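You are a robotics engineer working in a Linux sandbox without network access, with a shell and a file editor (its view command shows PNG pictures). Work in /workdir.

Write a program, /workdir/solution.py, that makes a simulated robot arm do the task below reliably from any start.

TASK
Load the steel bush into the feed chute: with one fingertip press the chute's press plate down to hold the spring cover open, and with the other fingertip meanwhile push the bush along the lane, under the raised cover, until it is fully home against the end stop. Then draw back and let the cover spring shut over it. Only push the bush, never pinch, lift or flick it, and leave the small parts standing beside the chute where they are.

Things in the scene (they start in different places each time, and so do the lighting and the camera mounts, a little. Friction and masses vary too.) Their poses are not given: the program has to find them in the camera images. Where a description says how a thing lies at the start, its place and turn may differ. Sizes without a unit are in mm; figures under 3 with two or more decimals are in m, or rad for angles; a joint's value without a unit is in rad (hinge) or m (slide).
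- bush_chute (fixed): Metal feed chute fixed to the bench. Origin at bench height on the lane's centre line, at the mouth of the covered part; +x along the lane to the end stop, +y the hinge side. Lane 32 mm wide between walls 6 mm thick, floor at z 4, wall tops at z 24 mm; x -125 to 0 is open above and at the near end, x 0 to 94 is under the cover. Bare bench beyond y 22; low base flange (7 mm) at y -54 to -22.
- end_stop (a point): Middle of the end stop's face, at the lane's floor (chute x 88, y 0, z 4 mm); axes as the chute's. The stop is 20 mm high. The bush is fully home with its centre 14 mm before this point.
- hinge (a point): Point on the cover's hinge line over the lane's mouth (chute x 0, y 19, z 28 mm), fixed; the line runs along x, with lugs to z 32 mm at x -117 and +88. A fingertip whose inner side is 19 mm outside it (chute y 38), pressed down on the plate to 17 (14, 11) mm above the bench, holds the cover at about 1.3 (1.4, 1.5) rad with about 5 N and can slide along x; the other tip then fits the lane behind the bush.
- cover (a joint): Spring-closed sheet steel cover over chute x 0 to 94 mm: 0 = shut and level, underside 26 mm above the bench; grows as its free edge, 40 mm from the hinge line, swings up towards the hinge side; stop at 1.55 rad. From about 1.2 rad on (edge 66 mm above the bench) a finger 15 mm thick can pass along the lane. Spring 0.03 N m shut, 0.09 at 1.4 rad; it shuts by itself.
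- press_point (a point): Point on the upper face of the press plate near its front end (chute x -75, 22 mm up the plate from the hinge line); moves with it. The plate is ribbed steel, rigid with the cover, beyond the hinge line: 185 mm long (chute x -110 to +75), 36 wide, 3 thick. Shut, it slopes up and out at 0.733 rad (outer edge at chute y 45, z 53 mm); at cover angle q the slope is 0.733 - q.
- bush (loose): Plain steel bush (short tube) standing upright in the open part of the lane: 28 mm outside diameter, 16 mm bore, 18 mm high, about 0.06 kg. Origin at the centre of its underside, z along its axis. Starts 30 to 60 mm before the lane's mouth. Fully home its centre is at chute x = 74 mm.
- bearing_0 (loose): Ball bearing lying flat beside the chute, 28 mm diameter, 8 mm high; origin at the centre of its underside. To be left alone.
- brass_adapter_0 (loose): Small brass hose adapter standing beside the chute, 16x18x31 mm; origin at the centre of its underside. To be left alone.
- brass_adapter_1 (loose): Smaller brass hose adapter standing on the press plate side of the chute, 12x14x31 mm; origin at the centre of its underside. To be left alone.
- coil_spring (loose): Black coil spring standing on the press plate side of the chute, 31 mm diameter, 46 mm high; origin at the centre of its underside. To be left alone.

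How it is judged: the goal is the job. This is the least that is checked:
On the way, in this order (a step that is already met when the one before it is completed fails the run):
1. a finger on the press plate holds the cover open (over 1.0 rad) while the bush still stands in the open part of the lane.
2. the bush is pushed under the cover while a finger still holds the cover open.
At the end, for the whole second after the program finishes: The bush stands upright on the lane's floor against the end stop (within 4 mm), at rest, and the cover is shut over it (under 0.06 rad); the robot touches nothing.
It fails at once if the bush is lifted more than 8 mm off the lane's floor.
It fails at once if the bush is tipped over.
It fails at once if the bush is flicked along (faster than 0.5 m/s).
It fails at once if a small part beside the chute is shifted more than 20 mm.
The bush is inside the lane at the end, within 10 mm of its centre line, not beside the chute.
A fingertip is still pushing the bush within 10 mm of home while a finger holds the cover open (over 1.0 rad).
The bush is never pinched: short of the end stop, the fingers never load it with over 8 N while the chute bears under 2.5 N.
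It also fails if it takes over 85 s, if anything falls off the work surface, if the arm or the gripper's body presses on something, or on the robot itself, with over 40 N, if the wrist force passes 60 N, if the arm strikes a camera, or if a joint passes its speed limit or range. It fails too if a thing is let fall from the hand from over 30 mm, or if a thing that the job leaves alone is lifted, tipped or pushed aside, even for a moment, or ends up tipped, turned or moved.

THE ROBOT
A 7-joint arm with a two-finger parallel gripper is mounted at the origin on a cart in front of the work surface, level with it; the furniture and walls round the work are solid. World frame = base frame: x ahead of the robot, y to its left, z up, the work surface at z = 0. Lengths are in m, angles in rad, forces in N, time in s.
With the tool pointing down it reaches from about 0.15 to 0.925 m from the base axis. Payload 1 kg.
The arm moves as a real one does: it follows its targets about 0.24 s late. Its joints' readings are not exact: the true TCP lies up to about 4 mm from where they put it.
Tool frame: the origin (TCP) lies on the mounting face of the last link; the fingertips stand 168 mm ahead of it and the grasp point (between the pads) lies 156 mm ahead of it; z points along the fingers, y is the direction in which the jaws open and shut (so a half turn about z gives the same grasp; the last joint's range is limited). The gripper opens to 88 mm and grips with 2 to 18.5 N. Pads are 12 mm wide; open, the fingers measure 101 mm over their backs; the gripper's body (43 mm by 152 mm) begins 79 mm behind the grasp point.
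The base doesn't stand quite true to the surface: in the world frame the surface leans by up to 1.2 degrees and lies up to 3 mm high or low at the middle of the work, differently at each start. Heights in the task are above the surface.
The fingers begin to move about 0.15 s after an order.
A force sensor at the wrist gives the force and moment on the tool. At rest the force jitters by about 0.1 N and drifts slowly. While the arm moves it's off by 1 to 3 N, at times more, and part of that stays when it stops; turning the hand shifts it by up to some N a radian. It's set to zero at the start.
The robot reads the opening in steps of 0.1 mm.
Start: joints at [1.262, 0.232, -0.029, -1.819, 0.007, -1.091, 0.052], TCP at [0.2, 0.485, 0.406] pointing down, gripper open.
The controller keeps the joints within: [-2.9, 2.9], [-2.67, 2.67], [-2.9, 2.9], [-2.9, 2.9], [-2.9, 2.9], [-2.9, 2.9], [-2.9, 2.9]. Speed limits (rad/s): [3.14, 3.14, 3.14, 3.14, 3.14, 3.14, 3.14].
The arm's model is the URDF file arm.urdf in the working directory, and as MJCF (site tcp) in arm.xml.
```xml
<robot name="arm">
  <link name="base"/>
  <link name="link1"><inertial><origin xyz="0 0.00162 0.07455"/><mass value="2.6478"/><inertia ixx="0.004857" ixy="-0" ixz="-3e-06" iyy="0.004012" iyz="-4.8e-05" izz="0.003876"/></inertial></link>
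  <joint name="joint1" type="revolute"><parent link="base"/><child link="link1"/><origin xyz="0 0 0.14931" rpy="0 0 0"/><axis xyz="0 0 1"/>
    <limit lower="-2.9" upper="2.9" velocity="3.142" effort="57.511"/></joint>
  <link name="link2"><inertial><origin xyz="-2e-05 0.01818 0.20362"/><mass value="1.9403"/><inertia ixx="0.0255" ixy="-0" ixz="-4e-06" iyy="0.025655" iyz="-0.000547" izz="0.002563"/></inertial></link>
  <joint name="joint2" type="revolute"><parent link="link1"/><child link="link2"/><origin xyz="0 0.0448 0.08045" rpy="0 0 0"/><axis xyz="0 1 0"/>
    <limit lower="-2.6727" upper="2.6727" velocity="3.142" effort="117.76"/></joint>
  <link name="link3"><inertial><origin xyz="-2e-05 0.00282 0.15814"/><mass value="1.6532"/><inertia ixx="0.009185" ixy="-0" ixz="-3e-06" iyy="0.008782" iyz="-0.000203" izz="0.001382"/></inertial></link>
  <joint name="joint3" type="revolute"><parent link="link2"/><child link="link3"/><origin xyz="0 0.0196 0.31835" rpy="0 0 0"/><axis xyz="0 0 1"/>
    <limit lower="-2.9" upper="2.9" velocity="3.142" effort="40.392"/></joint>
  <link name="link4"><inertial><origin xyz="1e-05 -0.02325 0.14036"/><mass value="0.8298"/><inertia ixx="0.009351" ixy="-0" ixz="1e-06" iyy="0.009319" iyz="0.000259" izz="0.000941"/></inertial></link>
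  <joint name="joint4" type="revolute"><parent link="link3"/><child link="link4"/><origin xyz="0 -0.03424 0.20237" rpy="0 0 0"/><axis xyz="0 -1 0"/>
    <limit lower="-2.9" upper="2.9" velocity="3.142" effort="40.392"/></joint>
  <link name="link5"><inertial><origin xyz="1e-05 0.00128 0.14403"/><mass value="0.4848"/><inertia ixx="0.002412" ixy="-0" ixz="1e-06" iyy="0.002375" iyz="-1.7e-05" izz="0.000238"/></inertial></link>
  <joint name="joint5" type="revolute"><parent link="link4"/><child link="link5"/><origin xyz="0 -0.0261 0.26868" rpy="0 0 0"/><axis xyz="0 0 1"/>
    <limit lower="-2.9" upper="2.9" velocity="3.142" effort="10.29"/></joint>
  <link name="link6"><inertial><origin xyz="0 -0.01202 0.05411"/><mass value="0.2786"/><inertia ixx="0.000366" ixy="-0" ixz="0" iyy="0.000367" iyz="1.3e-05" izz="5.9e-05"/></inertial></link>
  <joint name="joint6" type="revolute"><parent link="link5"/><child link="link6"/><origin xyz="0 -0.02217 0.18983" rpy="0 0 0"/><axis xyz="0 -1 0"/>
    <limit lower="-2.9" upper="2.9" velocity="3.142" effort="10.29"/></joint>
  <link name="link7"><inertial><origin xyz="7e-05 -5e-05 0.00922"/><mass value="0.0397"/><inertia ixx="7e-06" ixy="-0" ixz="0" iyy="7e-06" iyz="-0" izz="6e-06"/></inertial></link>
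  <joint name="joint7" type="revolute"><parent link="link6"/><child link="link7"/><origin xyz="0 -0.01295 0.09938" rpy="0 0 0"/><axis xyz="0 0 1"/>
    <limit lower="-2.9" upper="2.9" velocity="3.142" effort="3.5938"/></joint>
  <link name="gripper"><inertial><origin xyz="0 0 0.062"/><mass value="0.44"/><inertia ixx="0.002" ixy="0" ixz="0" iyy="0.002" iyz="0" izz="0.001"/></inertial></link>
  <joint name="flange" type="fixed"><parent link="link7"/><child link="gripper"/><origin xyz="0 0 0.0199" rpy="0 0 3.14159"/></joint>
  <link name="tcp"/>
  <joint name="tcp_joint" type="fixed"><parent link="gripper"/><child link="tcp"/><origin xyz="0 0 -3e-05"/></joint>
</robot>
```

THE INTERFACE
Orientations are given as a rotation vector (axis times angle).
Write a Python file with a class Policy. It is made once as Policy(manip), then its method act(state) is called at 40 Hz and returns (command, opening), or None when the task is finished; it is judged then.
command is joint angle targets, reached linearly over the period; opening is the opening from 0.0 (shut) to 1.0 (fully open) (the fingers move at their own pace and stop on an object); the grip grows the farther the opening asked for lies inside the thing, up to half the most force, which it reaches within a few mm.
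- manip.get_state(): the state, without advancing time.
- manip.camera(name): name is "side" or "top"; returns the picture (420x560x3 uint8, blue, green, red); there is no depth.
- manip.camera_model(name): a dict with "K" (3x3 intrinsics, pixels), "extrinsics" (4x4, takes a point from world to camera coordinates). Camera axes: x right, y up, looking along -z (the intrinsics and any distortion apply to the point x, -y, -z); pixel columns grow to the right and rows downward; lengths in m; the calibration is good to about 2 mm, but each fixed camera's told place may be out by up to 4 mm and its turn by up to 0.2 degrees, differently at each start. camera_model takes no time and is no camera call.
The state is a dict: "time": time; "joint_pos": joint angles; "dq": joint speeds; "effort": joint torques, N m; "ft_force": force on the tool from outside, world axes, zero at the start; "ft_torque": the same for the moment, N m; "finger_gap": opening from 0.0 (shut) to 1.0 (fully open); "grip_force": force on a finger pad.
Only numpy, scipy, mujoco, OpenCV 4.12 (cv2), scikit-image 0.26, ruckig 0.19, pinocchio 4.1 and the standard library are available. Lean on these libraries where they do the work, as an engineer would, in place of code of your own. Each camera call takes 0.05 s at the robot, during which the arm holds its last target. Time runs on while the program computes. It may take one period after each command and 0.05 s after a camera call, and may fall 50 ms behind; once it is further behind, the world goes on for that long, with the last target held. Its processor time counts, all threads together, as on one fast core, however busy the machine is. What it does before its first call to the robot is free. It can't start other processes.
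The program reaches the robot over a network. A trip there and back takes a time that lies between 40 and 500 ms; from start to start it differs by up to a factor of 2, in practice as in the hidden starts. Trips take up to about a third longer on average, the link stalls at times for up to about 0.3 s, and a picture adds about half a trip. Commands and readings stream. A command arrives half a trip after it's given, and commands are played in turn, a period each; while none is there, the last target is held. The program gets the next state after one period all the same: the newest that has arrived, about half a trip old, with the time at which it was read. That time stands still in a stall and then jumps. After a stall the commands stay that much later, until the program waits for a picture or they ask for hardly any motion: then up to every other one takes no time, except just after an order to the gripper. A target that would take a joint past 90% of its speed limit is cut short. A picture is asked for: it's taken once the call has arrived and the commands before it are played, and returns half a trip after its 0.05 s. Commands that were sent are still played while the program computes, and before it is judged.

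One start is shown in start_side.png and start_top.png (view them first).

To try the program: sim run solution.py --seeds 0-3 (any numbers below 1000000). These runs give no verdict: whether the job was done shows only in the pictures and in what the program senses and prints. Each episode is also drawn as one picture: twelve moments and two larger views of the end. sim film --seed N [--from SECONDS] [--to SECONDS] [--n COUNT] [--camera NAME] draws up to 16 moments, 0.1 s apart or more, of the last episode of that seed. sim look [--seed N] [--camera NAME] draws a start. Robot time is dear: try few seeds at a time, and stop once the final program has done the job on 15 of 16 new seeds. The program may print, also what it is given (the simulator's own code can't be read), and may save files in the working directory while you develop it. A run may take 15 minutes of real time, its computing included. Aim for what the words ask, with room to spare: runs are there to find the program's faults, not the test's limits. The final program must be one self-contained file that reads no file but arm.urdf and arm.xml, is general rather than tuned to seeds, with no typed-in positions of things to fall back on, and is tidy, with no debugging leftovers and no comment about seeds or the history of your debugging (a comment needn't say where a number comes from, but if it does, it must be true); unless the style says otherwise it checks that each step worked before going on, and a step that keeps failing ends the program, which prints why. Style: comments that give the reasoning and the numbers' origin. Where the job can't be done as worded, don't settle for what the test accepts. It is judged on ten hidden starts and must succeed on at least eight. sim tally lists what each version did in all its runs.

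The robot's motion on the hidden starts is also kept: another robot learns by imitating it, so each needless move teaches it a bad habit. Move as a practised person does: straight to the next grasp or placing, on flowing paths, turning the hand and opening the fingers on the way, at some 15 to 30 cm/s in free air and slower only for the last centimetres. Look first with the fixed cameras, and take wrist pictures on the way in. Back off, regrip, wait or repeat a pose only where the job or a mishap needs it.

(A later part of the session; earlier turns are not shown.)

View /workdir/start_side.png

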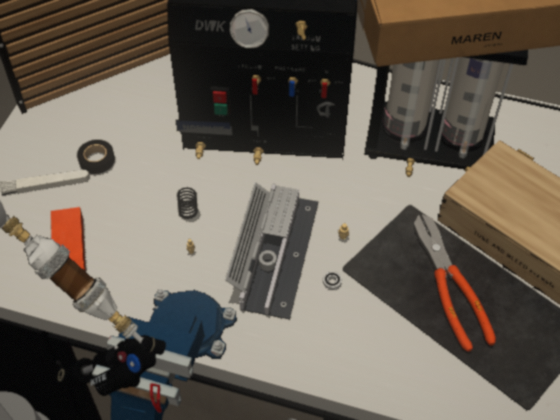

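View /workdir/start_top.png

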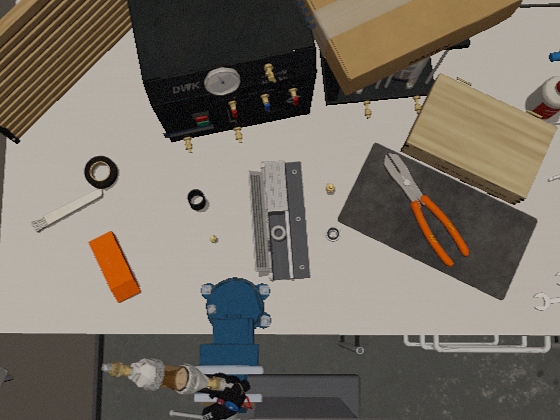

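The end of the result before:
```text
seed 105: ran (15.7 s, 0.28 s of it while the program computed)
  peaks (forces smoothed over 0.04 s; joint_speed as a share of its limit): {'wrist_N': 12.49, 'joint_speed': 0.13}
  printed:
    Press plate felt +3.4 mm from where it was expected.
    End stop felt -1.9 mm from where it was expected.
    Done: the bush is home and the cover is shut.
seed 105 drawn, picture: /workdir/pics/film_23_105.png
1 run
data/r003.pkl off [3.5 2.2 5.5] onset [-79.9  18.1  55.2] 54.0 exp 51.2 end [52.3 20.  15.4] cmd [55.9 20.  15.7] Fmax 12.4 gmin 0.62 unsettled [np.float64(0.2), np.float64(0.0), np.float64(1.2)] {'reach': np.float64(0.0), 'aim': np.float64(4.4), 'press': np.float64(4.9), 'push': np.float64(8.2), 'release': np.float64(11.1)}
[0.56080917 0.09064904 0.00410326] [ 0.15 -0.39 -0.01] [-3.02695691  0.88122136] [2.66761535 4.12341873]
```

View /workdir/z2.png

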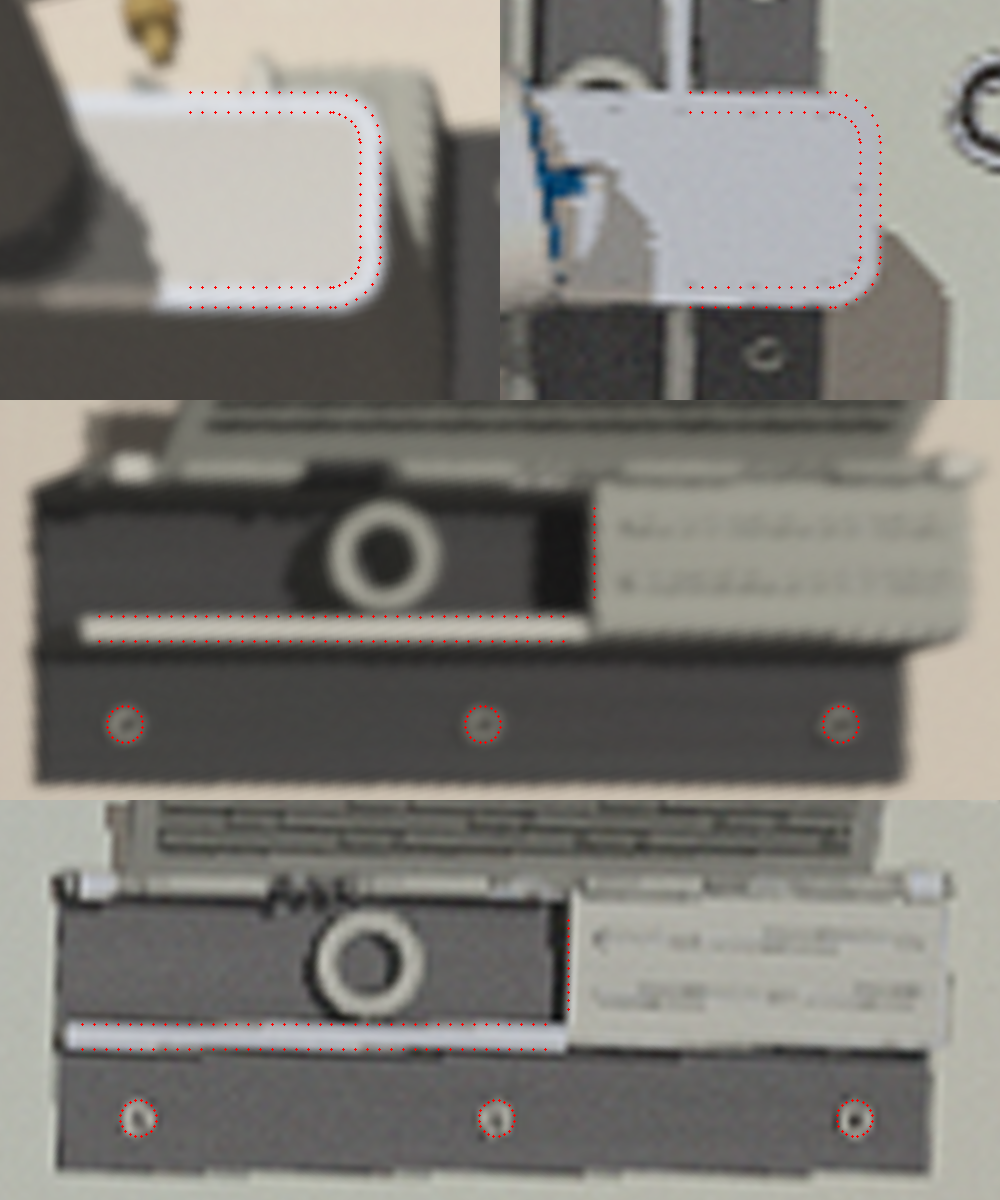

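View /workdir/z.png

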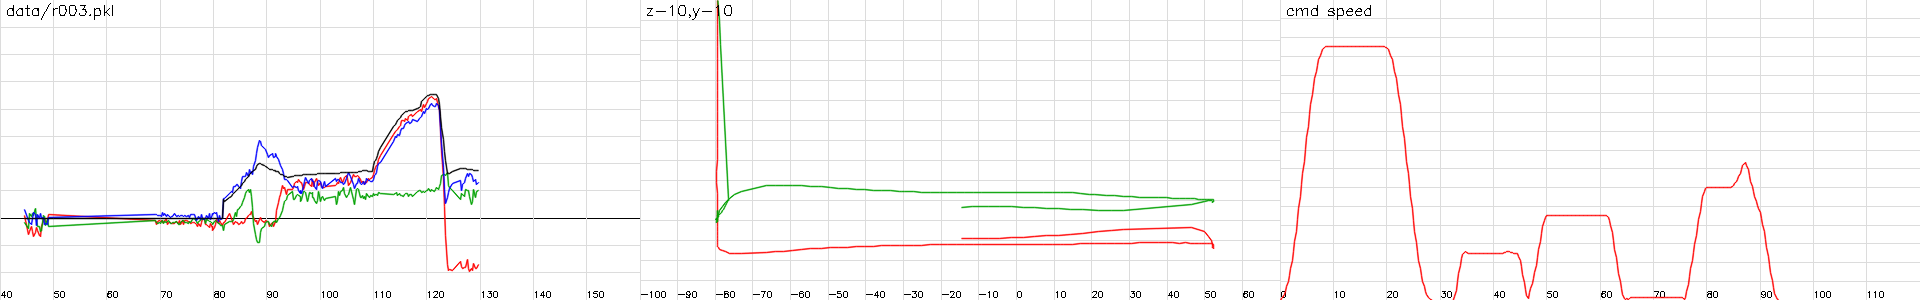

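```bash
cd /workdir; sim run solution.py --seeds 106-115 | grep -v drawn | tee last.txt
```

```text
seed 106: ran (15.97 s, 0.28 s of it while the program computed)
  peaks (forces smoothed over 0.04 s; joint_speed as a share of its limit): {'wrist_N': 11.95, 'joint_speed': 0.13}
  printed:
    Press plate felt +2.7 mm from where it was expected.
    End stop felt +0.0 mm from where it was expected.
    Done: the bush is home and the cover is shut.
seed 107: ran (14.63 s, 0.26 s of it while the program computed)
  peaks (forces smoothed over 0.04 s; joint_speed as a share of its limit): {'wrist_N': 10.5, 'joint_speed': 0.13}
  printed:
    Press plate felt -0.9 mm from where it was expected.
    End stop felt -0.1 mm from where it was expected.
    Done: the bush is home and the cover is shut.
seed 108: ran (15.44 s, 0.3 s of it while the program computed)
  peaks (forces smoothed over 0.04 s; joint_speed as a share of its limit): {'wrist_N': 11.3, 'joint_speed': 0.13}
  printed:
    Press plate felt +1.6 mm from where it was expected.
    End stop felt +0.1 mm from where it was expected.
    Done: the bush is home and the cover is shut.
seed 109: ran (16.56 s, 0.3 s of it while the program computed)
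  peaks (forces smoothed over 0.04 s; joint_speed as a share of its limit): {'wrist_N': 12.84, 'joint_speed': 0.13}
  printed:
    Press plate felt +0.8 mm from where it was expected.
    End stop felt +0.6 mm from where it was expected.
    Done: the bush is home and the cover is shut.
seed 110: ran (14.52 s, 0.26 s of it while the program computed)
  peaks (forces smoothed over 0.04 s; joint_speed as a share of its limit): {'wrist_N': 10.58, 'joint_speed': 0.13}
  printed:
    Press plate felt +1.7 mm from where it was expected.
    End stop felt -1.2 mm from where it was expected.
    Done: the bush is home and the cover is shut.
seed 111: ran (15.76 s, 0.27 s of it while the program computed)
  peaks (forces smoothed over 0.04 s; joint_speed as a share of its limit): {'wrist_N': 11.69, 'joint_speed': 0.13}
  printed:
    Press plate felt +2.0 mm from where it was expected.
    End stop felt -0.1 mm from where it was expected.
    Done: the bush is home and the cover is shut.
seed 112: ran (14.77 s, 0.26 s of it while the program computed)
  peaks (forces smoothed over 0.04 s; joint_speed as a share of its limit): {'wrist_N': 10.6, 'joint_speed': 0.15}
  printed:
    Press plate felt +0.4 mm from where it was expected.
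    End stop felt +0.8 mm from where it was expected.
    Done: the bush is home and the cover is shut.
seed 113: ran (16.63 s, 0.28 s of it while the program computed)
  peaks (forces smoothed over 0.04 s; joint_speed as a share of its limit): {'wrist_N': 13.03, 'joint_speed': 0.13}
  printed:
    Press plate felt +2.5 mm from where it was expected.
    End stop felt -0.0 mm from where it was expected.
    Done: the bush is home and the cover is shut.
seed 114: ran (16.25 s, 0.19 s of it while the program computed)
  peaks (forces smoothed over 0.04 s; joint_speed as a share of its limit): {'wrist_N': 12.22, 'joint_speed': 0.12}
  printed:
    Press plate felt +1.6 mm from where it was expected.
    End stop felt +0.7 mm from where it was expected.
    Done: the bush is home and the cover is shut.
seed 115: ran (15.59 s, 0.24 s of it while the program computed)
  peaks (forces smoothed over 0.04 s; joint_speed as a share of its limit): {'wrist_N': 12.09, 'joint_speed': 0.13}
  printed:
    Press plate felt +1.5 mm from where it was expected.
    End stop felt -0.7 mm from where it was expected.
    Done: the bush is home and the cover is shut.
10 run
```

```bash
cd /workdir; cat > chk.py <<'E'
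import subprocess,cv2,numpy as np,re
T=dict(zip(range(100,116),[14.1,16.08,15.92,14.88,14.86,15.7,15.97,14.63,15.44,16.56,14.52,15.76,14.77,16.63,16.25,15.59]))
def tiles(s,a,b,n):
    o=subprocess.run(f'sim film --seed {s} --from {a:.2f} --to {b:.2f} --n {n} --camera top',shell=True,capture_output=True,text=True).stdout
    I=cv2.imread(o.split()[-1]);w=I.shape[1]//4;h=w*3//4
    return [I[(i//4)*h:(i//4+1)*h,(i%4)*w:(i%4+1)*w] for i in range(n)]
rows=[]
for s,t in T.items():
    L=tiles(s,0,t,4);M=tiles(s,t-2.85,t-2.25,4)
    h,w=L[0].shape[:2];R=[cv2.resize(x[int(.3*h):int(.7*h),int(.3*w):int(.68*w)],(240,190),interpolation=cv2.INTER_CUBIC) for x in (L[0],M[1],M[3],L[3])]
    cv2.putText(R[0],str(s),(3,180),0,.6,(0,0,255),2);rows.append(np.hstack(R))
cv2.imwrite('z.png',np.hstack([np.vstack(rows[:8]),np.vstack(rows[8:])]))
E
python chk.py; sim tally
```

View /workdir/z.png

```bash
cd /workdir; cat solution.py
```

```text
version 1, grab.py: 8 runs, on seeds 0-7; peak wrist force 0 N, highest fall 0 mm, largest shift of a thing to be left alone 0 mm
version 2, exp1.py: 1 runs, on seeds 3; peak wrist force 15 N, highest fall 0 mm, largest shift of a thing to be left alone 0 mm
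version 3, exp2.py: 4 runs, on seeds 1-2,4,6; peak wrist force 23 N, highest fall 0 mm, largest shift of a thing to be left alone 0 mm
version 4, dev.py: 3 runs, on seeds 1-3; peak wrist force 12 N, highest fall 0 mm, largest shift of a thing to be left alone 0 mm
version 5, solution.py as it stands: 16 runs, on seeds 100-115; peak wrist force 13 N, highest fall 0 mm, largest shift of a thing to be left alone 0 mm
version 6, dev.py: 1 runs, on seeds 105; peak wrist force 12 N, highest fall 0 mm, largest shift of a thing to be left alone 0 mm
```

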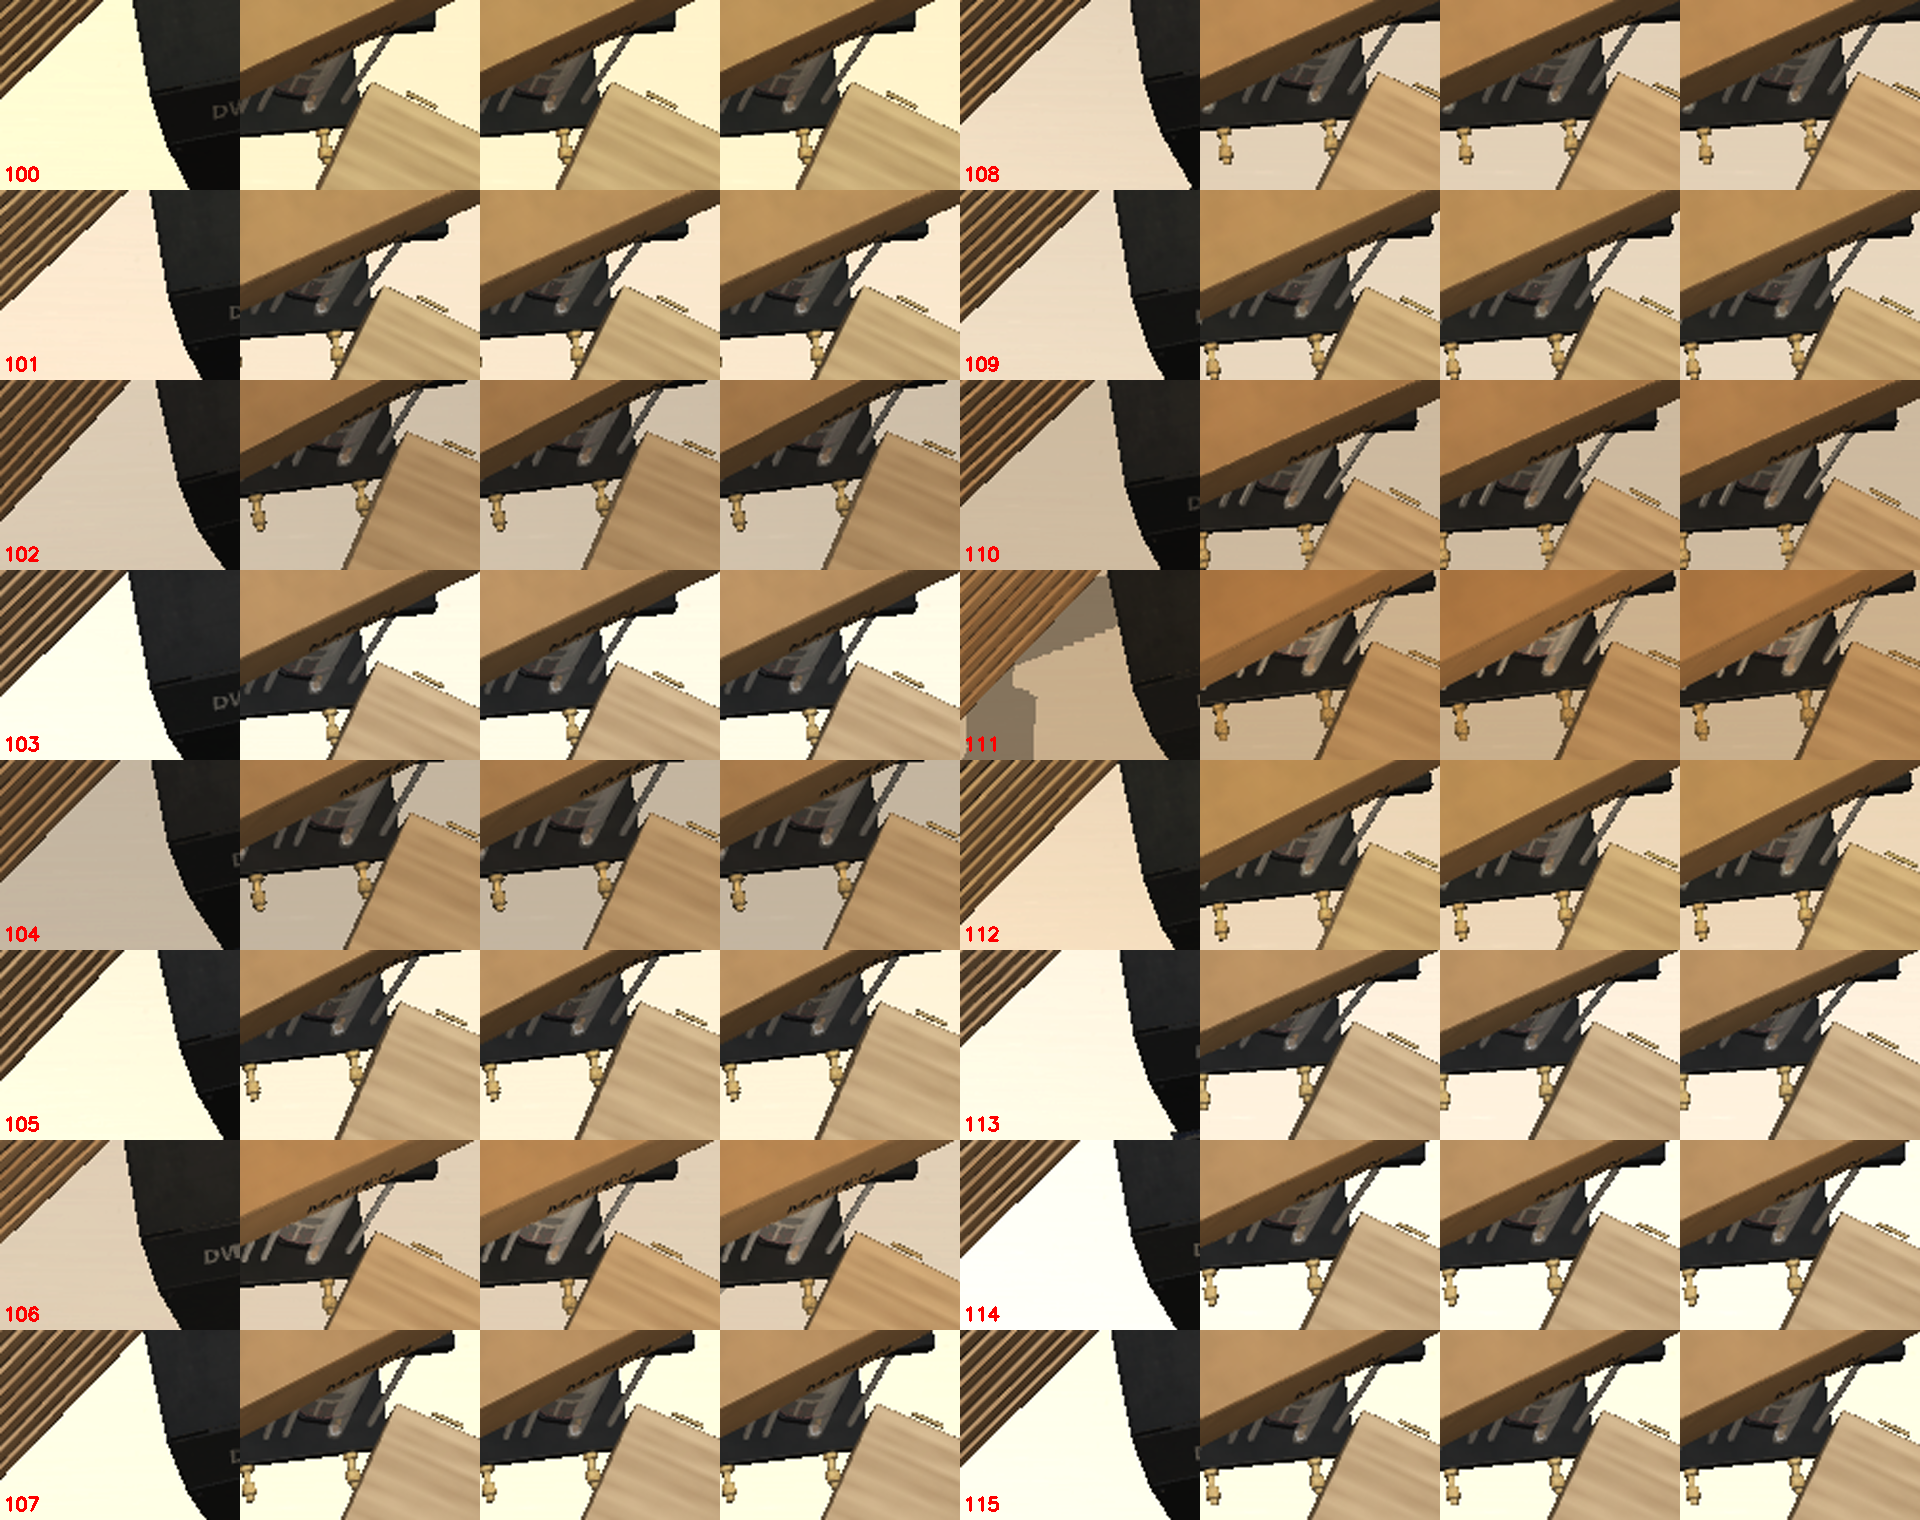

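```text
"""Load the steel bush into the feed chute.

One fingertip holds the press plate down while the other pushes the bush home:

  1. look     both cameras give the chute's pose, the top one the bush's place;
  2. reach    swing to just above the press plate, behind the bush;
  3. aim      both cameras give the hand's place relative to the chute;
  4. press    down on the plate, which raises the cover;
  5. push     along the lane until the end stop is felt;
  6. release  draw back past the mouth, rise, and check that the cover is shut.

Step 3 is needed because the errors of the cameras (4 mm, and 0.2 degrees over
1.3 m) and of the arm (4 mm) add up to more than the job allows: the fingertip
must pass below the bush's top (22 mm) and above the cover's stop (about 10 mm).
Hand and chute seen by the same cameras share the cameras' errors, which cancel.

Units are m, rad, N and s. Chute axes: x along the lane, y to the hinge side.
"""
import cv2
import mujoco
import numpy as np
from ruckig import InputParameter, OutputParameter, Result, Ruckig, Synchronization
from scipy.ndimage import map_coordinates
from scipy.optimize import least_squares
from scipy.spatial.transform import Rotation

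MM = 1e-3
PERIOD = 1 / 40

# Dimensions from the task description.
FINGER_LENGTH = 168 * MM        # TCP to fingertips
FULL_OPENING = 88 * MM
PAD_HALF_WIDTH = 6 * MM
BUSH_RADIUS = 14 * MM
BUSH_TOP = 22 * MM              # floor at 4, bush 18 high
BUSH_HOME = 74 * MM

# The hand's top face in the fingertips' frame, in mm. It lies about at the TCP; the
# figure is set so that the cameras agree with the cover angles seen while pressing.
HAND_TOP = -166.5

# The hand's path, for the point midway between the fingertips, in the chute's frame.
# The description puts the pressing finger's inner side at y 38 and its tip at z 14
# for a cover angle of 1.4 rad. This gap then centres the other finger in the lane.
GAP = 36 * MM
PUSH_Y = 38 * MM - GAP / 2
PUSH_Z = 14 * MM
# The finger lands 2 mm nearer the hinge and follows the plate outwards: from about
# y 40 on it catches on the shut plate's outer edge and wedges there.
LAND_Y = PUSH_Y - 2 * MM
# Its outer side, (101 - 88) / 2 mm further out, meets the shut plate's upper face,
# which rises at 0.733 rad from z 30 over the hinge line (y 19), at this height.
TOUCH_Z = 30 * MM + (LAND_Y + GAP / 2 + 6.5 * MM - 19 * MM) * np.tan(0.733)
HOVER_Z = 68 * MM               # over the plate's edge (54) by more than the errors
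RUN_UP = 12 * MM                # between finger and bush on the way down
HOME_X = BUSH_HOME - BUSH_RADIUS - PAD_HALF_WIDTH
CLEAR_X = -16 * MM              # behind this the cover cannot touch the lane finger
# Leaning the hand back keeps its body 1 cm further from the things beyond the end
# stop, and makes the finger push with its very tip, low on the bush.
LEAN = 0.08
SWIVEL = -0.25                  # joint 3: elbow to the left, out of the side camera's way

SWING_SPEED = 0.27
PRESS_SPEED = 0.05              # the touch is then timed to about 1 mm
SLIDE_SPEED = 0.09              # far below the 0.5 m/s of a flick
BACK_SPEED = 0.12
RISE_SPEED = 0.09               # the cover follows the finger and shuts gently
# A touch is known up to 1 s after the command that caused it, and each mm commanded
# beyond it adds 2 to 4 N, so this speed keeps the load on the end stop under 10 N.
CREEP_SPEED = 0.003

# The pad reading, which is free of the wrist sensor's drift, shows 0.5 N on first
# touching the plate and 1 to 2 N while holding it down.
PAD_TOUCH = 0.2
MAX_FORCE = 15.0                # pressing and sliding take about 5 N
ATTEMPTS = 3


class StepFailed(Exception):
    """A step did not work; the message says why."""


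# ------------------------------------------------------------------ geometry

class Frame:
    """A rigid pose in the world."""

    def __init__(self, origin, axes):
        self.origin, self.axes = np.asarray(origin, float), axes

    def to_world(self, points):
        return points @ self.axes.T + self.origin

    def to_local(self, points):
        return (points - self.origin) @ self.axes


def chute_frame(pose):
    """Frame for pose = (x, y, z, yaw, pitch, roll)."""
    return Frame(pose[:3], Rotation.from_euler("ZYX", pose[3:6]).as_matrix())


class Arm:
    """Kinematics of the point midway between the fingertips."""

    SOLVED = [0, 1, 3, 4, 5, 6]     # joint 3, the elbow's swivel, is given

    def __init__(self):
        self.model = mujoco.MjModel.from_xml_path("arm.xml")
        self.data = mujoco.MjData(self.model)
        self.body = self.model.body("gripper").id

    def tips(self, joints):
        self.data.qpos[:] = joints
        mujoco.mj_kinematics(self.model, self.data)
        tcp = self.data.site("tcp")
        axes = tcp.xmat.reshape(3, 3).copy()
        return Frame(tcp.xpos + FINGER_LENGTH * axes[:, 2], axes)

    def solve(self, joints, goal, swivel):
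        """Newton steps from `joints`, which are only one period from the goal."""
        joints = joints.copy()
        joints[2] = swivel
        jac = np.zeros((6, 7))
        for _ in range(3):
            now = self.tips(joints)
            mujoco.mj_comPos(self.model, self.data)
            mujoco.mj_jac(self.model, self.data, jac[:3], jac[3:], now.origin, self.body)
            turn = Rotation.from_matrix(goal.axes @ now.axes.T).as_rotvec()
            error = np.r_[goal.origin - now.origin, turn]
            joints[self.SOLVED] += np.linalg.solve(jac[:, self.SOLVED], error)
        return joints


# -------------------------------------------------------------------- vision

class View:
    """A picture with its projection; `shift` corrects the projection, in pixels."""

    def __init__(self, picture, model, shift=(0.0, 0.0)):
        self.colour = picture.astype(np.float32)
        self.grey = self.colour.mean(axis=2)
        self.matrix = (np.asarray(model["K"]) @ np.diag([1.0, -1.0, -1.0])
                       @ np.asarray(model["extrinsics"])[:3])
        self.shift = np.array(shift, float)

    def pixels(self, points):
        ray = points @ self.matrix[:, :3].T + self.matrix[:, 3]
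        return ray[..., :2] / ray[..., 2:] + self.shift

    def brightness(self, points):
        return sample(self.grey, self.pixels(points))


def sample(image, pixels):
    return map_coordinates(image, [pixels[..., 1], pixels[..., 0]], order=1, mode="nearest")


def grid(*axes):
    return np.stack(np.meshgrid(*axes, indexing="ij"), axis=-1)


def straight_edge(start, end, normal, count):
    """Edge points as rows (x, y, z, normal); given in mm."""
    return np.c_[np.linspace(start, end, count) * MM, np.tile(normal, (count, 1))]


def round_edge(centre, radius, count, angles=(0, 2 * np.pi)):
    """Points of a level arc, as above, the normals pointing inwards."""
    angle = angles[0] + (np.arange(count) + 0.5) / count * (angles[1] - angles[0])
    out = np.c_[np.cos(angle), np.sin(angle), np.zeros(count)]
    return np.c_[(centre + radius * out) * MM, -out]


# The chute from above, in mm: (x from, x to, y from, y to, 1 = light / 0 = dark).
CHUTE_PATCHES = [
    (-137, 106, -66, -54, 1), (-137, -125, -54, 22, 1), (94, 106, -54, 22, 1),  # bench
    (-125, 94, -54, -22, 0),    # flange
    (-125, 0, -22, -16, 1),     # wall top
    (-125, 0, -16, 16, 0),      # lane
    (0, 94, -21, 19, 1),        # cover
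]

# Edges with the normal towards their light side. They all bound light faces on
# dark ground, so shadows, which only darken that ground, do not displace them.
# The flange's screws are not in the description; I measured them in the pictures.
COVER_FRONT = straight_edge((0, -12, 28), (0, 10, 28), (1, 0, 0), 12)
CHUTE_EDGES = np.vstack([
    straight_edge((-120, -22, 24), (-5, -22, 24), (0, 1, 0), 40),   # wall top, outside
    straight_edge((-120, -16, 24), (-5, -16, 24), (0, -1, 0), 40),  # wall top, inside
    COVER_FRONT,
    *(round_edge((x, -39.7, 8), 4.5, 20) for x in (-105, -15, 75)),
])


def step_across(view, frame, edges, offset=0.0):
    """Rise in brightness across each edge point, over 3 mm (about two pixels)."""
    points, normals = edges[..., :3], edges[..., 3:]
    return (view.brightness(frame.to_world(points + (offset + 1.5 * MM) * normals))
            - view.brightness(frame.to_world(points + (offset - 1.5 * MM) * normals)))


def search_chute(top):
    """Rough pose: match the light-and-dark pattern to a plan view of the bench."""
    cell, half = 3 * MM, 50
    plan = grid(np.arange(0.25, 0.90, cell), np.arange(-0.35, 0.40, cell), [15 * MM])[:, :, 0]
    image = cv2.GaussianBlur(top.brightness(plan), (0, 0), 0.8)
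    span = np.arange(-half, half + 1) * cell / MM
    cells = grid(span, span)
    best, pose = -1.0, None
    for yaw in np.arange(-0.9, 0.91, 0.06):
        x = cells @ [np.cos(yaw), np.sin(yaw)]
        y = cells @ [-np.sin(yaw), np.cos(yaw)]
        pattern, mask = np.zeros((2, *x.shape), np.float32)
        for x0, x1, y0, y1, light in CHUTE_PATCHES:
            inside = (x >= x0) & (x < x1) & (y >= y0) & (y < y1)
            pattern[inside], mask[inside] = light, 1
        match = cv2.matchTemplate(image, pattern, cv2.TM_CCOEFF_NORMED, mask=mask)
        match[~(np.abs(match) <= 1)] = 0    # undefined where the image is flat
        _, score, _, (col, row) = cv2.minMaxLoc(match)
        if score > best:
            best, pose = score, np.r_[plan[row + half, col + half, :2], 0, yaw, 0, 0]
    if best < 0.7:      # the chute scores about 0.9
        raise StepFailed(f"no chute in the top picture (best match {best:.2f})")
    return pose


def measure_edges(view, frame):
    """Where the chute's edges are in the picture: pixels, and unit normals there."""
    offsets = np.linspace(-2.5, 2.5, 21) * MM
    rise = step_across(view, frame, CHUTE_EDGES[:, None], offsets[:, None])
    weight = np.clip(rise - 0.5 * rise.max(axis=1, keepdims=True), 0, None) + 1e-9
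    normals = CHUTE_EDGES[:, 3:]
    found = CHUTE_EDGES[:, :3] + (weight @ offsets / weight.sum(axis=1))[:, None] * normals
    pixels = view.pixels(frame.to_world(found))
    along = view.pixels(frame.to_world(found + MM * np.cross(normals, [0, 0, 1]))) - pixels
    across = along[:, ::-1] * [1, -1]
    return pixels, across / np.linalg.norm(across, axis=1, keepdims=True)


def edge_score(view, pose, shifts):
    """Total rise in brightness across the chute's edges, for each pixel shift."""
    frame = chute_frame(pose)
    light, dark = (view.pixels(frame.to_world(CHUTE_EDGES[:, :3] + d * CHUTE_EDGES[:, 3:]))
                   + shifts[:, None] for d in (1.5 * MM, -1.5 * MM))
    return (sample(view.grey, light) - sample(view.grey, dark)).sum(axis=1)


def find_chute(top, side):
    """The chute's frame. Also sets the views' shifts, so that both agree with it."""
    # The edges lie closer together than the rough pose is good, so first slide the
    # model as a whole: in turn and place over the top picture, then in place over
    # the side picture (10 pixels are 16 mm, more than the cameras can disagree).
    pose = search_chute(top)
    shifts = grid(*[np.arange(-3, 3.1, 0.5)] * 2).reshape(-1, 2)
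    turned = [pose + [0, 0, 0, turn, 0, 0] for turn in np.arange(-0.06, 0.061, 0.01)]
    scores = np.array([edge_score(top, each, shifts) for each in turned])
    turn, shift = np.unravel_index(scores.argmax(), scores.shape)
    pose, top.shift = turned[turn], shifts[shift]
    shifts = grid(*[np.arange(-10, 10.1, 0.5)] * 2).reshape(-1, 2)
    side.shift = shifts[edge_score(side, pose, shifts).argmax()]

    def misfit(unknown, seen):
        top.shift, side.shift = unknown[6:8], unknown[8:]
        points = chute_frame(unknown).to_world(CHUTE_EDGES[:, :3])
        edges = [((view.pixels(points) - pixels) * across).sum(axis=1)
                 for view, (pixels, across) in zip((top, side), seen)]
        # Weak pulls on z, pitch, roll and the shifts, each by its expected spread.
        # The narrow chute hardly shows its roll, so that is held at zero.
        pulls = unknown[[2, 4, 5, 6, 7, 8, 9]] / [2.5 * MM, 0.01, 0.0005, 2, 2, 2, 2]
        return np.concatenate([*edges, 0.3 * pulls])

    for _ in range(2):
        seen = [measure_edges(view, chute_frame(pose)) for view in (top, side)]
        fit = least_squares(misfit, np.r_[pose, top.shift, side.shift], args=(seen,),
                            loss="soft_l1", f_scale=0.5, x_scale=[MM] * 3 + [0.01] * 3 + [1] * 4)
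        pose, left = fit.x[:6], np.median(np.abs(misfit(fit.x, seen)))
    if left > 0.6:      # a good fit leaves about 0.2 pixels
        raise StepFailed(f"the chute's edges fit the pictures badly ({left:.2f} pixels)")
    return chute_frame(pose)


def find_bush(top, chute, x_from, x_to):
    """Chute x of the bush's light top ring in that part of the lane, or None."""
    centres = grid(np.arange(x_from, x_to, 0.5 * MM), np.arange(-3, 3.1) * MM, [BUSH_TOP])
    centres = centres.reshape(-1, 1, 3)
    spokes = -round_edge((0, 0, 0), 1, 24)[:, 3:]
    ring, bore = (top.brightness(chute.to_world(centres + radius * spokes)) + 1
                  for radius in (11 * MM, 5 * MM))
    # A ratio does not depend on the lighting; its lower quartile over the spokes is
    # high only for a ring that is light nearly all the way round.
    score = np.quantile(np.log(ring / bore), 0.25, axis=1)
    if score.max() < 0.25:
        return None
    return centres[score > 0.8 * score.max(), 0, 0].mean()


def hand_outline(inset):
    """Outline of the hand's top face, in the fingertips' frame, at the end that the
    wrist leaves in view. 43 x 152 mm is given; the corners are from the pictures."""
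    x, y, radius, z = 21.5 - inset, 76 - inset, 10 - inset, HAND_TOP
    return np.vstack([
        straight_edge((x, 38, z), (x, y - radius, z), (-1, 0, 0), 12),
        straight_edge((-x, 38, z), (-x, y - radius, z), (1, 0, 0), 12),
        straight_edge((radius - x, y, z), (x - radius, y, z), (0, -1, 0), 12),
        round_edge((x - radius, y - radius, z), radius, 7, (0, np.pi / 2)),
        round_edge((radius - x, y - radius, z), radius, 7, (np.pi / 2, np.pi)),
    ])


def outline_map(view, tips, span):
    """How well the hand's outline lies on edges, for each pixel shift in span x span."""
    shifts = grid(span, span)[:, :, None]
    score = 0.0
    # The face has a rim 4 mm wide. With its inner edge in the model, that edge is
    # not mistaken for the outer one; it counts less, as some lighting hides it.
    for inset, weight in ((0, 1.0), (4, 0.5)):
        edges = hand_outline(inset)
        inner, outer = (view.pixels(tips.to_world(edges[:, :3] + d * edges[:, 3:])) + shifts
                        for d in (1.2 * MM, -1.2 * MM))
        # The face may be lighter or darker than what is behind it, and the root keeps
        # a few strong edges from outvoting a faint but complete outline.
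        change = [sample(plane, inner) - sample(plane, outer)
                  for plane in np.moveaxis(view.colour, 2, 0)]
        score = score + weight * np.sqrt(np.linalg.norm(change, axis=0)).mean(axis=-1)
    return score


def find_hand_offset(sightings):
    """Where the cameras see the hand, less where its joints put it (world axes).
    `sightings` holds (view, fingertips' frame) for each camera."""
    step = 0.5
    span = np.arange(-12, 12.1, step)
    maps = [outline_map(view, tips, span) for view, tips in sightings]

    def best(offsets):
        score = 0.0
        for (view, tips), table in zip(sightings, maps):
            face = tips.to_world(np.array([0, 60, HAND_TOP]) * MM)
            index = (view.pixels(face + offsets) - view.pixels(face) - span[0]) / step
            score = score + sample(table, index[:, ::-1])
        return offsets[score.argmax()], score.max()

    cube = grid(*[np.arange(-14, 15) * MM] * 3).reshape(-1, 3)
    rough, _ = best(cube)
    offset, score = best(rough + cube / 10)
    if score < 12 or np.abs(rough).max() > 13.5 * MM:   # a true outline scores about 20
        raise StepFailed(f"the hand is not seen where it should be (score {score:.1f})")
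    return offset


def cover_is_shut(top, chute):
    """Only the shut cover makes a light edge right across the lane's mouth."""
    level = top.brightness(chute.to_world(COVER_FRONT[:, :3])) + 1
    rise = step_across(top, chute, COVER_FRONT[:, None], np.linspace(-2, 2, 5)[:, None] * MM)
    return np.quantile(rise.max(axis=1) / level, 0.2) > 0.2


# -------------------------------------------------------------------- motion

class Profile:
    """Jerk-limited motion, each axis on its own; the goal may change at any period."""

    def __init__(self, position, acceleration, jerk):
        axes = len(position)
        self.otg = Ruckig(axes, PERIOD)
        self.input, self.output = InputParameter(axes), OutputParameter(axes)
        self.input.current_position = list(position)
        self.input.max_acceleration = [acceleration] * axes
        self.input.max_jerk = [jerk] * axes
        self.input.synchronization = Synchronization.No
        self.position, self.arrived = np.array(position), False

    def step(self, goal, speeds):
        self.input.target_position, self.input.max_velocity = list(goal), list(speeds)
        self.arrived = self.otg.update(self.input, self.output) == Result.Finished
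        self.output.pass_to_input(self.input)
        self.position = np.array(self.output.new_position)
        return self.position


class Policy:
    """The steps are generators that yield one command a period."""

    def __init__(self, manip):
        self.manip = manip
        self.arm = Arm()
        self.state = None
        self.joints = None      # the last command
        self.chute = None       # the chute's frame as the cameras see it
        self.frame = None       # the same as the arm's joints reckon it
        self.shifts = {}        # each camera's pixel correction
        self.hover = None       # where the press starts, in the chute's frame
        self.hand_axes = None
        self.profile = None
        self.commands = self.run()

    def act(self, state):
        self.state = state
        return next(self.commands, None)

    def run(self):
        self.joints = np.array(self.state["joint_pos"])
        if not self.look():
            print("Giving up: the chute and the bush were not found.")
            return
        yield from self.reach()
        for _ in range(ATTEMPTS):
            try:
                yield from self.aim()
                depth = yield from self.press()
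                yield from self.push(depth)
                yield from self.release()
                self.check_loaded()
                print("Done: the bush is home and the cover is shut.")
                return
            except StepFailed as why:
                print(f"Step failed: {why}.")
                yield from self.release()
        print(f"Giving up after {ATTEMPTS} attempts.")

    # Helpers

    def view(self, name):
        """Take a picture. That takes time, so the readings are renewed with it."""
        picture = self.manip.camera(name)
        self.state = self.manip.get_state()
        return View(picture, self.manip.camera_model(name), self.shifts.get(name, (0, 0)))

    def command(self, tips, swivel=SWIVEL):
        self.joints = self.arm.solve(self.joints, tips, swivel)
        return self.joints, GAP / FULL_OPENING

    def towards(self, goal, speeds):
        """The next command on the way to a point in the chute's frame."""
        point = self.frame.to_world(self.profile.step(goal, speeds))
        return self.command(Frame(point, self.hand_axes))

    def restart_profile(self):
        """Plan on from the last command, at rest, in the present frame."""
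        here = self.frame.to_local(self.arm.tips(self.joints).origin)
        self.profile = Profile(here, acceleration=0.35, jerk=3.0)

    def measured(self):
        """The fingertips in the chute's frame, by the newest (late) reading."""
        return self.frame.to_local(self.arm.tips(self.state["joint_pos"]).origin)

    def check_force(self, doing):
        force = np.linalg.norm(self.state["ft_force"])
        if force > MAX_FORCE:
            raise StepFailed(f"{force:.0f} N on the hand while {doing}")

    # Steps

    def look(self):
        """Find the chute and the bush while the arm is out of the way."""
        for _ in range(ATTEMPTS):
            top, side = self.view("top"), self.view("side")
            try:
                chute = find_chute(top, side)
                # The finger has to come down behind the bush and still on the plate.
                bush = find_bush(top, chute, -75 * MM, -BUSH_RADIUS)
                if bush is None:
                    raise StepFailed("no bush in the open part of the lane")
            except StepFailed as why:
                print(f"Step failed: {why}.")
                continue
            self.chute = self.frame = chute
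            self.shifts = {"top": top.shift, "side": side.shift}
            self.hover = np.array([bush - BUSH_RADIUS - PAD_HALF_WIDTH - RUN_UP, LAND_Y, HOVER_Z])
            # Fingers down, jaws across the lane; of the two ways round, this is the one
            # that the swing about the base brings the hand to with little wrist turn.
            lean = Rotation.from_euler("y", -LEAN).as_matrix()
            self.hand_axes = chute.axes @ lean @ np.diag([1.0, -1.0, -1.0])
            return True
        return False

    def reach(self):
        """Swing round the base to the hover point, setting hand and fingers on the way.
        The arc passes outside the tall work held in the vice, which a straight line
        would graze, and it comes down late, so it clears the small parts."""
        start, swivel = self.arm.tips(self.joints), self.joints[2]
        first, last = (np.array([np.hypot(x, y), np.arctan2(y, x), z])
                       for x, y, z in (start.origin, self.frame.to_world(self.hover)))
        turn = Rotation.from_matrix(self.hand_axes @ start.axes.T).as_rotvec()

        def point(share):
            radius, angle, z = first + (last - first) * [share, share, share ** 3]
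            return np.array([radius * np.cos(angle), radius * np.sin(angle), z])

        shares = np.linspace(0, 1, 400)
        steps = np.linalg.norm(np.diff([point(share) for share in shares], axis=0), axis=1)
        lengths = np.r_[0, np.cumsum(steps)]
        progress = Profile([0.0], acceleration=0.5, jerk=1.5)
        while not progress.arrived:
            share = np.interp(progress.step(lengths[-1:], [SWING_SPEED])[0], lengths, shares)
            axes = Rotation.from_rotvec(share * turn).as_matrix() @ start.axes
            yield self.command(Frame(point(share), axes), swivel + share * (SWIVEL - swivel))
        self.restart_profile()

    def aim(self):
        """Measure the hand against the chute and correct the arm's frame by it."""
        for _ in range(round(0.4 / PERIOD)):    # the arm is 0.24 s late: let it arrive
            yield self.joints, GAP / FULL_OPENING
        sightings = [(self.view(name), self.arm.tips(self.state["joint_pos"]))
                     for name in ("side", "top")]
        self.frame = Frame(self.chute.origin - find_hand_offset(sightings), self.chute.axes)
        self.restart_profile()

    def press(self):
        """Press the plate down and return the height to hold. The first touch is a
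        second measure of that height."""
        goal = np.array([self.hover[0], LAND_Y, PUSH_Z])
        touched, height = False, self.measured()[2]
        deadline = self.state["time"] + 5
        while not (touched and self.profile.position[2] < goal[2] + MM):
            self.check_force("pressing the plate")
            above, height = height, self.measured()[2]
            if not touched and self.state["grip_force"] > PAD_TOUCH:
                touched = True
                # The touch lies between two readings; a stalled link spreads them.
                error = (above + height) / 2 - TOUCH_Z
                if abs(error) > 6 * MM + (above - height) / 2:
                    raise StepFailed(f"the first touch was {error / MM:+.0f} mm from the plate")
                if above - height < 4 * MM:
                    print(f"Press plate felt {error / MM:+.1f} mm from where it was expected.")
                    goal[2] += error / 2    # cameras and touch are about equally good
            if (not touched and height < TOUCH_Z - 8 * MM) or self.state["time"] > deadline:
                raise StepFailed("the finger did not meet the press plate")
            if self.profile.position[2] < 35 * MM:      # the plate is nearly level
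                goal[1] = PUSH_Y
            yield self.towards(goal, [PRESS_SPEED] * 3)
        return goal[2]

    def push(self, depth):
        """Slide along the lane until the bush is felt to meet the end stop."""
        cover_open, sliding = False, []
        deadline = self.state["time"] + 10
        while True:
            x, _, z = self.measured()
            pad = self.state["grip_force"]
            load = np.array([pad, -self.state["ft_force"] @ self.frame.axes[:, 0]])
            if pad < PAD_TOUCH and z < TOUCH_Z - 15 * MM:   # higher up the plate may bounce
                raise StepFailed("the finger lost the press plate")
            if x < HOME_X - 5 * MM:
                self.check_force("pushing the bush")
                sliding.append(load)
            elif np.all(load - np.median(sliding[-20:], axis=0) > [0.6, 1.2]):
                # Pad and wrist both show more than the sliding friction.
                print(f"End stop felt {(x - HOME_X) / MM:+.1f} mm from where it was expected.")
                return
            if x > HOME_X + 6 * MM or self.state["time"] > deadline:
                raise StepFailed("the bush was not felt to reach the end stop")

            # The finger may enter the mouth only once the readings show the plate
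            # held down; 4 mm short of the full depth the cover is at 1.27 rad.
            cover_open = cover_open or z < depth + 4 * MM
            if not cover_open:
                goal, speed = CLEAR_X, SLIDE_SPEED
            elif self.profile.position[0] < HOME_X - 1.2 * MM:
                goal, speed = HOME_X - MM, SLIDE_SPEED
            else:
                goal, speed = HOME_X + 8 * MM, CREEP_SPEED
            yield self.towards([goal, PUSH_Y, depth], [speed, PRESS_SPEED, PRESS_SPEED])

    def release(self):
        """Draw back with the cover still held, and rise once the finger is clear of it.
        Ending at the hover point leaves the mouth in the top camera's view."""
        goal = self.profile.position.copy()
        goal[0] = self.hover[0]
        while True:
            if self.profile.position[0] < CLEAR_X:
                goal = self.hover
            yield self.towards(goal, [BACK_SPEED, PRESS_SPEED, RISE_SPEED])
            if goal is self.hover and self.profile.arrived:
                return

    def check_loaded(self):
        top = self.view("top")
        if find_bush(top, self.chute, self.hover[0] + 40 * MM, 0) is not None:
            raise StepFailed("the bush is still in the open part of the lane")
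        if not cover_is_shut(top, self.chute):
            raise StepFailed("the cover did not shut")
```

```bash
cd /workdir; sed -i 's|w=I.shape\[1\]//4;h=w\*3//4|w=I.shape[1]//2;h=I.shape[0]//2|; s|I\[(i//4)\*h:(i//4+1)\*h,(i%4)\*w:(i%4+1)\*w\]|I[(i//2)*h:(i//2+1)*h,(i%2)*w:(i%2+1)*w]|' chk.py; python chk.py
```

View /workdir/z.png

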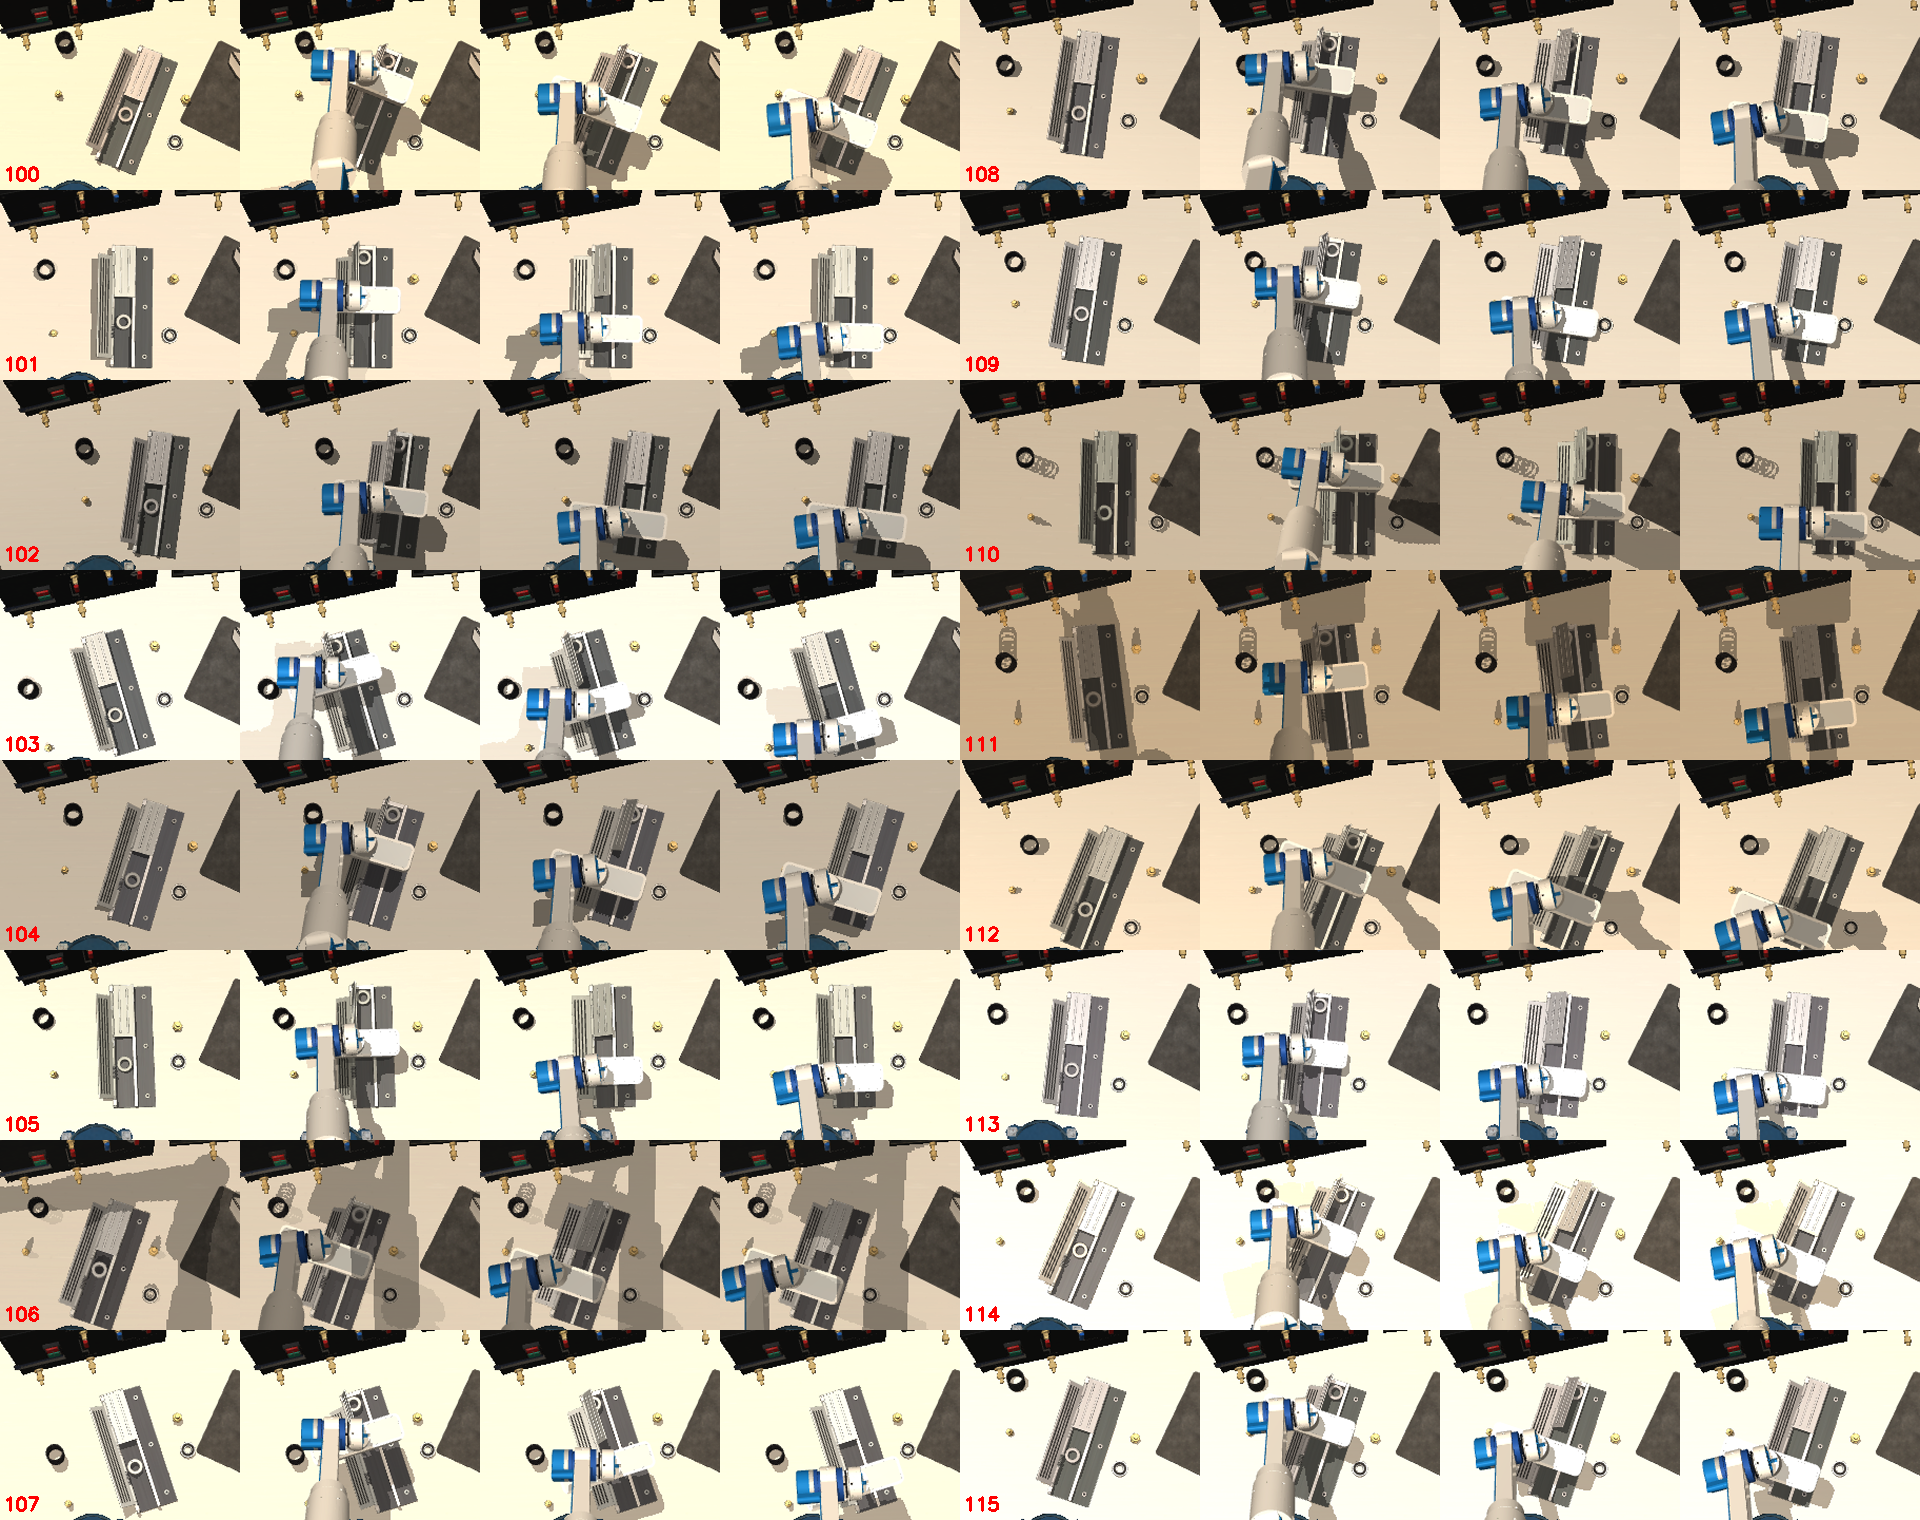

